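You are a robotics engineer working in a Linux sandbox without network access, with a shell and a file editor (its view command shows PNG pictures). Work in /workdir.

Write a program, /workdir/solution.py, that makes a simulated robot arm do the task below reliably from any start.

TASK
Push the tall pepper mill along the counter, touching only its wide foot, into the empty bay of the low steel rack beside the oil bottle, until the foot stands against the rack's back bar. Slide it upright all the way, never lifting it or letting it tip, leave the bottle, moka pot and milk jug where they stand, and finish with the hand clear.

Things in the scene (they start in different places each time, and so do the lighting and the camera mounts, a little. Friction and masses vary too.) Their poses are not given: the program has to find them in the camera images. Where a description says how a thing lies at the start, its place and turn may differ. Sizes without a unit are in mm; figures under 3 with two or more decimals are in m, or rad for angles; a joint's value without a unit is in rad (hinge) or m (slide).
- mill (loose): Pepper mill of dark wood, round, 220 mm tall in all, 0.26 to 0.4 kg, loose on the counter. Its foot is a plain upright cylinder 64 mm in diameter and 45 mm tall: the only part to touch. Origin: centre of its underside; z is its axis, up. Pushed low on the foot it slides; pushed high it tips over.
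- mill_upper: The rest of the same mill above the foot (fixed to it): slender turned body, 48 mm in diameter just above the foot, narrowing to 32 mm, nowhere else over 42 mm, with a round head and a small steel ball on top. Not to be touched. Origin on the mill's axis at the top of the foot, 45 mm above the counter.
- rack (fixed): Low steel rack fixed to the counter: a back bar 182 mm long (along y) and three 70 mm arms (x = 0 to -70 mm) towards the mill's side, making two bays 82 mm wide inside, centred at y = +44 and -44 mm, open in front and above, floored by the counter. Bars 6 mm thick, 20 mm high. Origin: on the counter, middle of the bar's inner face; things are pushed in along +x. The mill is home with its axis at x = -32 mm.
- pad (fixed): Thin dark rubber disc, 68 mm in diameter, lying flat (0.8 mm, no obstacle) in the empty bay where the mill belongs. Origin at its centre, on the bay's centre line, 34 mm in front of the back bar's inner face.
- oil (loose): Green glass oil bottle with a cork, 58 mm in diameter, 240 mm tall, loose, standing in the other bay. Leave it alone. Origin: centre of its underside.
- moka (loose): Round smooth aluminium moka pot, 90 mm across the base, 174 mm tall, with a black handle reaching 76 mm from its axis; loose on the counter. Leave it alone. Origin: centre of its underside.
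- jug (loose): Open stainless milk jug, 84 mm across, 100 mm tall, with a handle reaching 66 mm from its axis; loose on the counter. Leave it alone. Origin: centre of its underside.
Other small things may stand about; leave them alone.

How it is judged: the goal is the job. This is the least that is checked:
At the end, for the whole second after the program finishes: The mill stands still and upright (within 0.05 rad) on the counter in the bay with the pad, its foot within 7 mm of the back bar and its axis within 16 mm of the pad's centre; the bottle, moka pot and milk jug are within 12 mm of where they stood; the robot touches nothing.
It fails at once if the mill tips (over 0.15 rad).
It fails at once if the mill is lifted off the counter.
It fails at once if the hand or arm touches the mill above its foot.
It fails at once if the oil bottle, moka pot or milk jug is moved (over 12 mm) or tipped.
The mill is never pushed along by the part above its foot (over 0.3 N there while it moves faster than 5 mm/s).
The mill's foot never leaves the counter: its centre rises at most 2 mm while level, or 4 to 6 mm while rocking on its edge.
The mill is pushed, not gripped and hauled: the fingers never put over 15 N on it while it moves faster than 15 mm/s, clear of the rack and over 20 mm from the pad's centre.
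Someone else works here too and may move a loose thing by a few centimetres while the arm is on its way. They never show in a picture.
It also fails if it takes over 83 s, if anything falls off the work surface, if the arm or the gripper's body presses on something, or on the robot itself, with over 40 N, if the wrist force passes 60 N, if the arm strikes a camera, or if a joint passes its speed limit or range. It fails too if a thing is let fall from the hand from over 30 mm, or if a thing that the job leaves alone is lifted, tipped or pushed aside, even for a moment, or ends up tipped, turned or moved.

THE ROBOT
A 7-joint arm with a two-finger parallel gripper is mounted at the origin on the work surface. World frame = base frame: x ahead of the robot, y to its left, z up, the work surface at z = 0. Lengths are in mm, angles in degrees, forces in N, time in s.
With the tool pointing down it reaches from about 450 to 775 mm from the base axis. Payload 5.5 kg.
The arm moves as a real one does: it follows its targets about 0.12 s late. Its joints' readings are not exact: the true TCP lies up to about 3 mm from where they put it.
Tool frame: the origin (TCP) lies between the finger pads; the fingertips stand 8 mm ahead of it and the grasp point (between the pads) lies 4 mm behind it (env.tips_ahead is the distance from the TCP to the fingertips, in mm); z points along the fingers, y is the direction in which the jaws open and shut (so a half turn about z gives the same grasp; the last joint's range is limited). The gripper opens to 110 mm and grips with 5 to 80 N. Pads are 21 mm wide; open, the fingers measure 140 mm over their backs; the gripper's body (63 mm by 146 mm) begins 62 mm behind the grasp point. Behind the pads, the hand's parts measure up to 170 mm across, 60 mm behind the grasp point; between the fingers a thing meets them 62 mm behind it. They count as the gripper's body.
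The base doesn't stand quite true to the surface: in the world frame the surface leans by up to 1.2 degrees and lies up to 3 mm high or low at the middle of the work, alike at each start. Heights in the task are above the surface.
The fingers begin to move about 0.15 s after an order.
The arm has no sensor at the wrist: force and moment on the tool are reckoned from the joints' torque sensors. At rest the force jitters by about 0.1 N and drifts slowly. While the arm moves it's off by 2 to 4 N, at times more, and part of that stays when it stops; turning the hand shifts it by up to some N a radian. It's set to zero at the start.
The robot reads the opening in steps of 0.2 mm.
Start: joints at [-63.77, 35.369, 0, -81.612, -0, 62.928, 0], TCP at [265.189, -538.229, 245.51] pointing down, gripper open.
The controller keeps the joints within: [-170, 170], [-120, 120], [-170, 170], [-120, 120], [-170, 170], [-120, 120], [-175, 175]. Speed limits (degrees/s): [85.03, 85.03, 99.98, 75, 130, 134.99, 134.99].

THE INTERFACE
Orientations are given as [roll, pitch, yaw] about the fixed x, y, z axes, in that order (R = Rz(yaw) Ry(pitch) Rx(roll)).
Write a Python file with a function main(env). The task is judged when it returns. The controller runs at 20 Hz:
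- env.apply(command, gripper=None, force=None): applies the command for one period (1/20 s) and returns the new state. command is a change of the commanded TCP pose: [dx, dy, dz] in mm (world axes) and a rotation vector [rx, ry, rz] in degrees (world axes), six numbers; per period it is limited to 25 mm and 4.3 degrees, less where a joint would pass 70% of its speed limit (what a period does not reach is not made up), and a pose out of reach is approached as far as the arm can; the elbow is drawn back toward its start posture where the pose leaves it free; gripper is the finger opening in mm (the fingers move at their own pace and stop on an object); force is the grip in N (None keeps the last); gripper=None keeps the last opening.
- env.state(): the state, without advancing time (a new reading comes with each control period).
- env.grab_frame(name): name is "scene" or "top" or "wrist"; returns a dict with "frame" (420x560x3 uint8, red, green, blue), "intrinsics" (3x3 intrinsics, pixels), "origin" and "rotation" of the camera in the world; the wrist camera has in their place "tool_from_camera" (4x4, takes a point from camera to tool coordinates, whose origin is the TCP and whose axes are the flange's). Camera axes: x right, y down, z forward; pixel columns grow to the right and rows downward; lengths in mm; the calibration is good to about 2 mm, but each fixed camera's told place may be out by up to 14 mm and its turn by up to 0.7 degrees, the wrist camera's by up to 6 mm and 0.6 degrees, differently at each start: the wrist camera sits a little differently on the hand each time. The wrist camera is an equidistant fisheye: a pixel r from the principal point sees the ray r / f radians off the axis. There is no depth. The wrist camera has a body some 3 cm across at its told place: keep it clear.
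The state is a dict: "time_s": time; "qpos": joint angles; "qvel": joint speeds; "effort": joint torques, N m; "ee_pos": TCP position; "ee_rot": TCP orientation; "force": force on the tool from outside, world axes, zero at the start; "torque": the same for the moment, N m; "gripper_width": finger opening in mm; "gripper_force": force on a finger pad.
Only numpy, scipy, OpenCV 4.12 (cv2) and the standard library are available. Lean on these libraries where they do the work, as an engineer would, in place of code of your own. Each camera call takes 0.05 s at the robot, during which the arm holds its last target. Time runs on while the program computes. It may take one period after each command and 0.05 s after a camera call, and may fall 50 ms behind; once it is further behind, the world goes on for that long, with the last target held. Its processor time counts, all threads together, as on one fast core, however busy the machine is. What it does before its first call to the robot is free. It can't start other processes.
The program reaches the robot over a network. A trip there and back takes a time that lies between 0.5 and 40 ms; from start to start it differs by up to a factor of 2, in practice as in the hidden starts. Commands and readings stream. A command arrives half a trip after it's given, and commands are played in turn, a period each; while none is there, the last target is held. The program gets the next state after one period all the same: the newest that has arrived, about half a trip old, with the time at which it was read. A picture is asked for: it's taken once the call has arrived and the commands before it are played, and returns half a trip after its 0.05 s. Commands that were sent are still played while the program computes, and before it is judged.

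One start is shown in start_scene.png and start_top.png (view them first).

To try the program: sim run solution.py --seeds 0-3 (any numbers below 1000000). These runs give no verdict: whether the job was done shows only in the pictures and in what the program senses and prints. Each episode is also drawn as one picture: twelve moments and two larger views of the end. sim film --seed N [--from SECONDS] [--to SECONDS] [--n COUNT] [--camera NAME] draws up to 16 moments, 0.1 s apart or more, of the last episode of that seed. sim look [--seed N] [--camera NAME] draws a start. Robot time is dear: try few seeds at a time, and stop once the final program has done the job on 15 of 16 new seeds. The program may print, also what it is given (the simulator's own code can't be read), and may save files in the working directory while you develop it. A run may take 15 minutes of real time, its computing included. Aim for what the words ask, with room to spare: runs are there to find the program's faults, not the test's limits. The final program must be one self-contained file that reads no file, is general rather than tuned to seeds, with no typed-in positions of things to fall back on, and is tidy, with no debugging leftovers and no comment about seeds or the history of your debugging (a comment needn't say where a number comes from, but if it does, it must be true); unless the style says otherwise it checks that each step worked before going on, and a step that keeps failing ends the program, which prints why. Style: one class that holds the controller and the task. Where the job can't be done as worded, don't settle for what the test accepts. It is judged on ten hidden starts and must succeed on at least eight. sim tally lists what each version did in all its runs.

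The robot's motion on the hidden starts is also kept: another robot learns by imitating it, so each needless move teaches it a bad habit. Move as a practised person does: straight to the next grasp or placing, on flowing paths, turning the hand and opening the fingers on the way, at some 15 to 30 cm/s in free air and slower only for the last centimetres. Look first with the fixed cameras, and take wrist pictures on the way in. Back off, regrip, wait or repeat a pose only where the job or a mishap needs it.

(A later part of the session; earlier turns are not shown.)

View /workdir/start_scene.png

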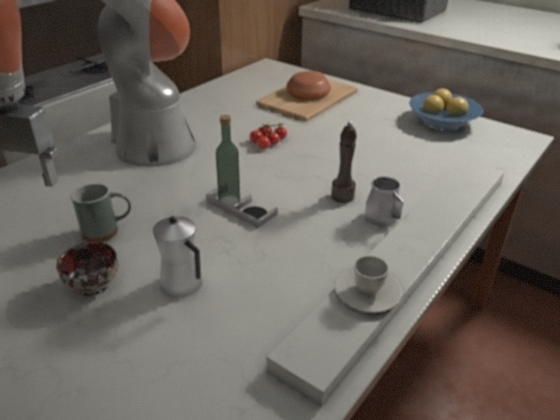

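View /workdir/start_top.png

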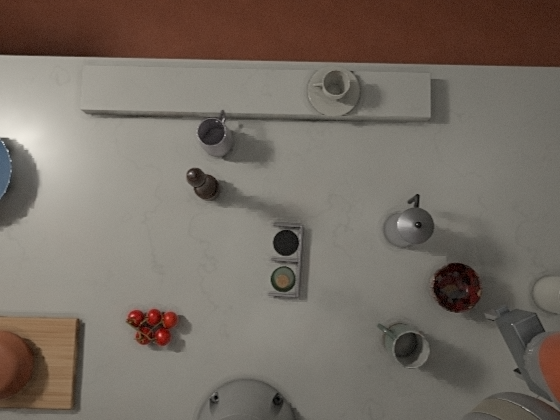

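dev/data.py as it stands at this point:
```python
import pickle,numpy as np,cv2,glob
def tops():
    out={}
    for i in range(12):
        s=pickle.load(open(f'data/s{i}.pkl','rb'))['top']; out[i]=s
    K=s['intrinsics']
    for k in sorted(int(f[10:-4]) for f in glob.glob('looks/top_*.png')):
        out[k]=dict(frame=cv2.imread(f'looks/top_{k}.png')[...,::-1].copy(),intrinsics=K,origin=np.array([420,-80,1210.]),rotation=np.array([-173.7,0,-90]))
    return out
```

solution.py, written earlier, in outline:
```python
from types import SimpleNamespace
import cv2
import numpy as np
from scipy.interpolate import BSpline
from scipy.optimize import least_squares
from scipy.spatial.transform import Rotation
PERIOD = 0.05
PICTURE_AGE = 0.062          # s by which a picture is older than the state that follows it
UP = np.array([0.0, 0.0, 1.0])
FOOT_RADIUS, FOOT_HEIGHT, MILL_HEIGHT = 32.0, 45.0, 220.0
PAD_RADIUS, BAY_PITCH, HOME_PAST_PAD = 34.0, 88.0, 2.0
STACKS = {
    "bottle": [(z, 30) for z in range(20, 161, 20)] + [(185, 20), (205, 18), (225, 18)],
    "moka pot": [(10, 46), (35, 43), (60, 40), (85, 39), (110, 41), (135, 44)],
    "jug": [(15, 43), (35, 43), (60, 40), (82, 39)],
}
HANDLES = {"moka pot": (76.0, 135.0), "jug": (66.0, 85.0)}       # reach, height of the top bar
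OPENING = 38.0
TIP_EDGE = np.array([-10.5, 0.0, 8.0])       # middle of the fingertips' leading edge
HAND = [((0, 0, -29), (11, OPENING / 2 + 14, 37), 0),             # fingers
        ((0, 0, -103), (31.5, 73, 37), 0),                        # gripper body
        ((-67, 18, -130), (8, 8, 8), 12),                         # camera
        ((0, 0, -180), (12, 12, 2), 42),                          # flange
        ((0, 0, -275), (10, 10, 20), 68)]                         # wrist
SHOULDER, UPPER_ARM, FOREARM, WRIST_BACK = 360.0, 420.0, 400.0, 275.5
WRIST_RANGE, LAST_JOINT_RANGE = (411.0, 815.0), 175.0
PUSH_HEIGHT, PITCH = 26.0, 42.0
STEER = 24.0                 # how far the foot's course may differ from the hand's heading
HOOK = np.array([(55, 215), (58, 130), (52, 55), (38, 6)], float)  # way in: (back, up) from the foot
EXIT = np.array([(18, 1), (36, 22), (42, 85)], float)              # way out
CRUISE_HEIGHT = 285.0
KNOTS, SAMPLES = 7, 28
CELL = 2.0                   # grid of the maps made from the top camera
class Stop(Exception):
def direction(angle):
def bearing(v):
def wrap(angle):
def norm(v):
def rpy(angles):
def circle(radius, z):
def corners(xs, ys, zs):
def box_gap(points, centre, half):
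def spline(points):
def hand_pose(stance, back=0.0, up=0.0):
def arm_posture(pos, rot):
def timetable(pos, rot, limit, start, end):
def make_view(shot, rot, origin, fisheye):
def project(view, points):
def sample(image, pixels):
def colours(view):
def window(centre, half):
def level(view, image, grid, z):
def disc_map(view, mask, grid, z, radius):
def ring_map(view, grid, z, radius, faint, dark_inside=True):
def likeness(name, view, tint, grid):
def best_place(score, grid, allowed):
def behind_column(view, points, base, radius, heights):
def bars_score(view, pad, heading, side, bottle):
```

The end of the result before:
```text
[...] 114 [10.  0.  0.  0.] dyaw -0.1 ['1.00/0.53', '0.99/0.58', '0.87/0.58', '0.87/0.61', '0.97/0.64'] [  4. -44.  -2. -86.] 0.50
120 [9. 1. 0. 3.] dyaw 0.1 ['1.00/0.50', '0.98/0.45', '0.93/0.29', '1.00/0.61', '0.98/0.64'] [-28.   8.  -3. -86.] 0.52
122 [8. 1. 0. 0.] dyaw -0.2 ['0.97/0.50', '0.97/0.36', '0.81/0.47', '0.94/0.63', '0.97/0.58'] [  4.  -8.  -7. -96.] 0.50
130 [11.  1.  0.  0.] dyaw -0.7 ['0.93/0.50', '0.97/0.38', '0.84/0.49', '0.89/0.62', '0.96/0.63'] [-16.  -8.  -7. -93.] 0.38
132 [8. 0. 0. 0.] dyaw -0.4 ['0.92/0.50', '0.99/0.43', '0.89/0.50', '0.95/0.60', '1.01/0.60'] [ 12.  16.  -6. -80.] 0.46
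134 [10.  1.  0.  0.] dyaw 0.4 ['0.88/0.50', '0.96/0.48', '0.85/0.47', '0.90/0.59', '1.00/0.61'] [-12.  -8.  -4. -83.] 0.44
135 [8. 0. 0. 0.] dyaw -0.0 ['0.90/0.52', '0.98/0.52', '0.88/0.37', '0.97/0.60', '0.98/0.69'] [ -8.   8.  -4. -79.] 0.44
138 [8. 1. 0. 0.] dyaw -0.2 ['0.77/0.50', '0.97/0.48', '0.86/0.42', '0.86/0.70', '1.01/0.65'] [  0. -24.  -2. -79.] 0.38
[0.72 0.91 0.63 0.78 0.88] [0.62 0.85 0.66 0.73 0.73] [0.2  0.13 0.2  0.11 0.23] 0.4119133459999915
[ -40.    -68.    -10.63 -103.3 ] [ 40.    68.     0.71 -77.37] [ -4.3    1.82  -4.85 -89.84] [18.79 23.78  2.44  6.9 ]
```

```bash
cd /workdir/dev; cat > ov.py <<'E'
import sys,pickle; sys.path.insert(0,'..')
from data import *
import solution as S
T=tops(); W=pickle.load(open('worlds.pkl','rb')); old=pickle.load(open('layouts.pkl','rb')); ims=[]
for k in (21,52,55,78,94,26,84,87,92,130,11,24,27,28,46,1,3,90,42,34):
    s=T[k]; v=S.make_view(s,S.rpy(s['rotation']).as_matrix(),s['origin'],False); m=W[k]['mill']
    K=7; im=cv2.resize(np.clip(v.rgb[...,::-1]*1.6,0,255).astype(np.uint8),None,fx=K,fy=K,interpolation=cv2.INTER_CUBIC)
    for p,c in((m,(0,255,0)),(np.r_[old[k]['mill'],0],(0,0,255))):
        for q in S.project(v,np.vstack([S.foot_outline(v,p)[0],S.circle(20,188)+p])): cv2.circle(im,tuple(((q+.5)*K).astype(int).tolist()),1,c,-1)
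    ims.append(cv2.getRectSubPix(im,(380,300),tuple(S.project(v,m+[0,0,100])*K)))
cv2.imwrite('o.png',np.vstack([np.hstack(ims[r*5:r*5+5]) for r in range(4)]))
E
python3 ov.py
```

View /workdir/dev/o.png

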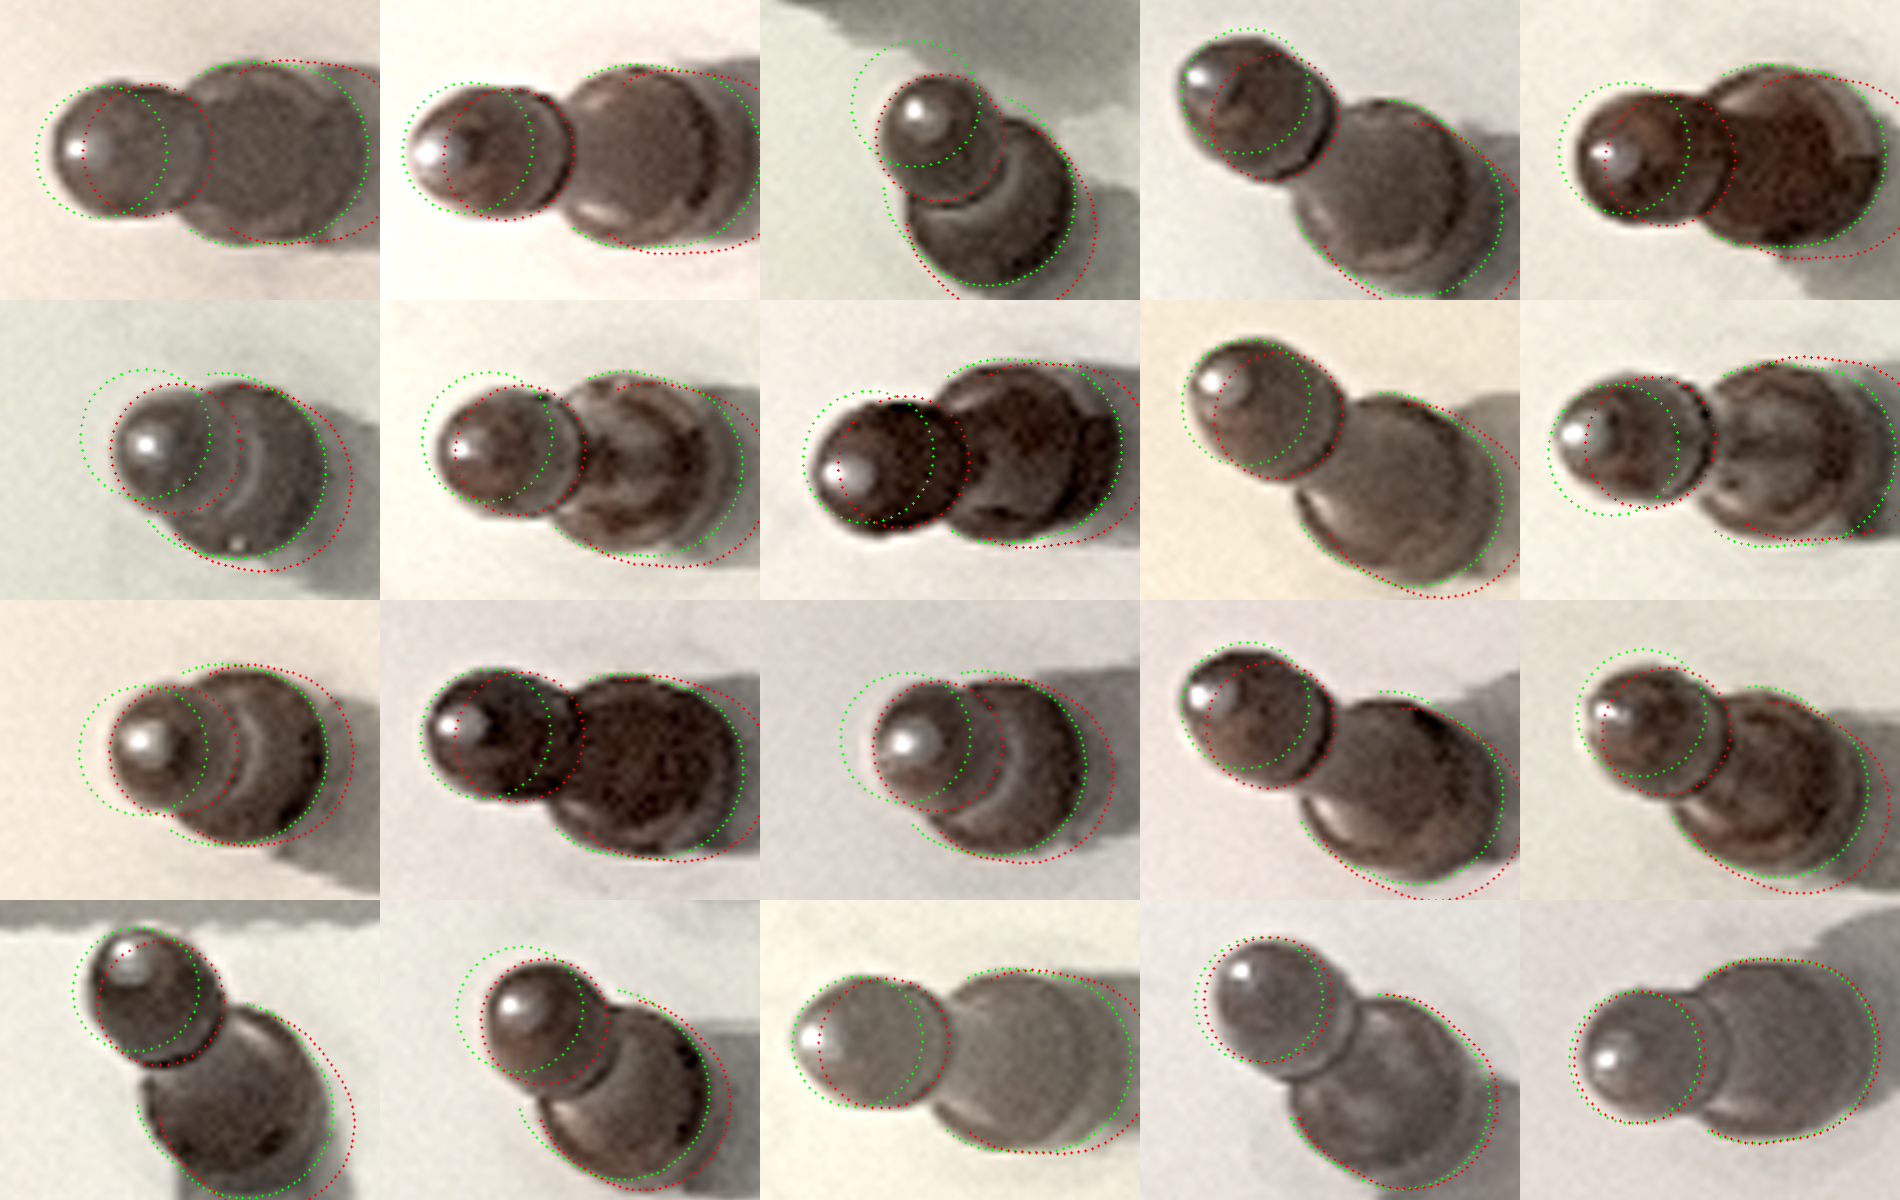

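```bash
cd /workdir/dev; cat > t6.py <<'E'
import sys,pickle; sys.path.insert(0,'..')
from data import *
import solution as S
np.set_printoptions(precision=2,suppress=True,linewidth=200)
T=tops(); W=pickle.load(open('worlds.pkl','rb'))
def lin(v,g,ch=None):
    x=v.rgb.mean(2) if ch is None else v.rgb[...,ch]
    v.gray=cv2.GaussianBlur(130*(x/130)**g,(0,0),.65)
for g in(1,1.6,2.2):
    P=[];M=[]
    for k in range(12):
        s=T[k]; v=S.make_view(s,S.rpy(s['rotation']).as_matrix(),s['origin'],False); lin(v,g)
        P.append(S.fit_outline(v,S.pad_outline,W[k]['pad'],2))
        def rad(model,p):
            p,q=S.fit_outline(v,model,p,2); pts,n=model(v,p); st=np.arange(-3,3.01,.25)
            pr=S.sample(v.gray,S.project(v,pts)[:,None]+st[:,None]*n[:,None]); d=np.diff(pr,axis=1).mean(0); d=np.maximum(d-.5*d.max(),0)
            return (d*(st[1:]+st[:-1])/2).sum()/d.sum(),q
        M.append(rad(S.pad_outline,W[k]['pad'])+rad(S.foot_outline,W[k]['mill']))
    print(g,np.mean(M,0),np.std(M,0))
log,pics=pickle.load(open('data/e1.pkl','rb')); off=np.array([4.19,-.5,-1.69])
n,tag,d,a,b,i=[p for p in pics if p[0]=='wrist'][7]
R=S.rpy(a['ee_rot']).as_matrix(); Tc=d['tool_from_camera']; v=S.make_view(d,R@Tc[:3,:3],a['ee_pos']+R@(Tc[:3,3]-off),True)
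p,q=S.fit_outline(v,S.foot_outline,[540,216,-3],3); print(p,q)
u=S.direction(S.bearing(p-v.origin)+90)
# side view by the scene camera and wrist profile
for z in range(45,222,8):
    r=np.arange(-35,35.1,.25); pr=S.sample(v.rgb[...,0]-v.rgb[...,2],S.project(v,p+z*S.UP+r[:,None]*u)[None])[0]; g=S.sample(v.gray,S.project(v,p+z*S.UP+r[:,None]*u)[None])[0]
    m=r[g<75]; print(z,(m.min(),m.max()) if len(m) else None)
E
python3 t6.py
```

```text
1 [-0.32  0.99 -0.3   0.91] [0.07 0.02 0.06 0.09]
1.6 [-0.22  0.99 -0.25  0.91] [0.07 0.02 0.07 0.07]
2.2 [-0.14  0.99 -0.19  0.9 ] [0.07 0.02 0.08 0.09]
[540.83 214.53  -6.86] 1.0
45 (np.float64(-31.0), np.float64(33.5))
53 (np.float64(-29.5), np.float64(32.25))
61 (np.float64(-27.5), np.float64(30.0))
69 (np.float64(-24.0), np.float64(27.25))
77 (np.float64(-18.75), np.float64(23.0))
85 (np.float64(-16.0), np.float64(17.25))
93 (np.float64(-15.5), np.float64(16.5))
101 (np.float64(-14.75), np.float64(15.25))
109 (np.float64(-15.25), np.float64(15.25))
117 (np.float64(-16.25), np.float64(16.0))
125 (np.float64(-17.5), np.float64(16.75))
133 (np.float64(-18.25), np.float64(17.5))
141 (np.float64(-19.25), np.float64(18.25))
149 (np.float64(-20.0), np.float64(19.0))
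157 (np.float64(-20.5), np.float64(19.75))
165 (np.float64(-21.25), np.float64(20.5))
173 (np.float64(-20.0), np.float64(19.25))
181 (np.float64(-20.75), np.float64(19.75))
189 (np.float64(-21.25), np.float64(20.25))
197 (np.float64(-19.0), np.float64(18.5))
205 (np.float64(-16.5), np.float64(15.75))
213 (np.float64(-13.75), np.float64(12.5))
221 (np.float64(-7.25), np.float64(35.0))
```

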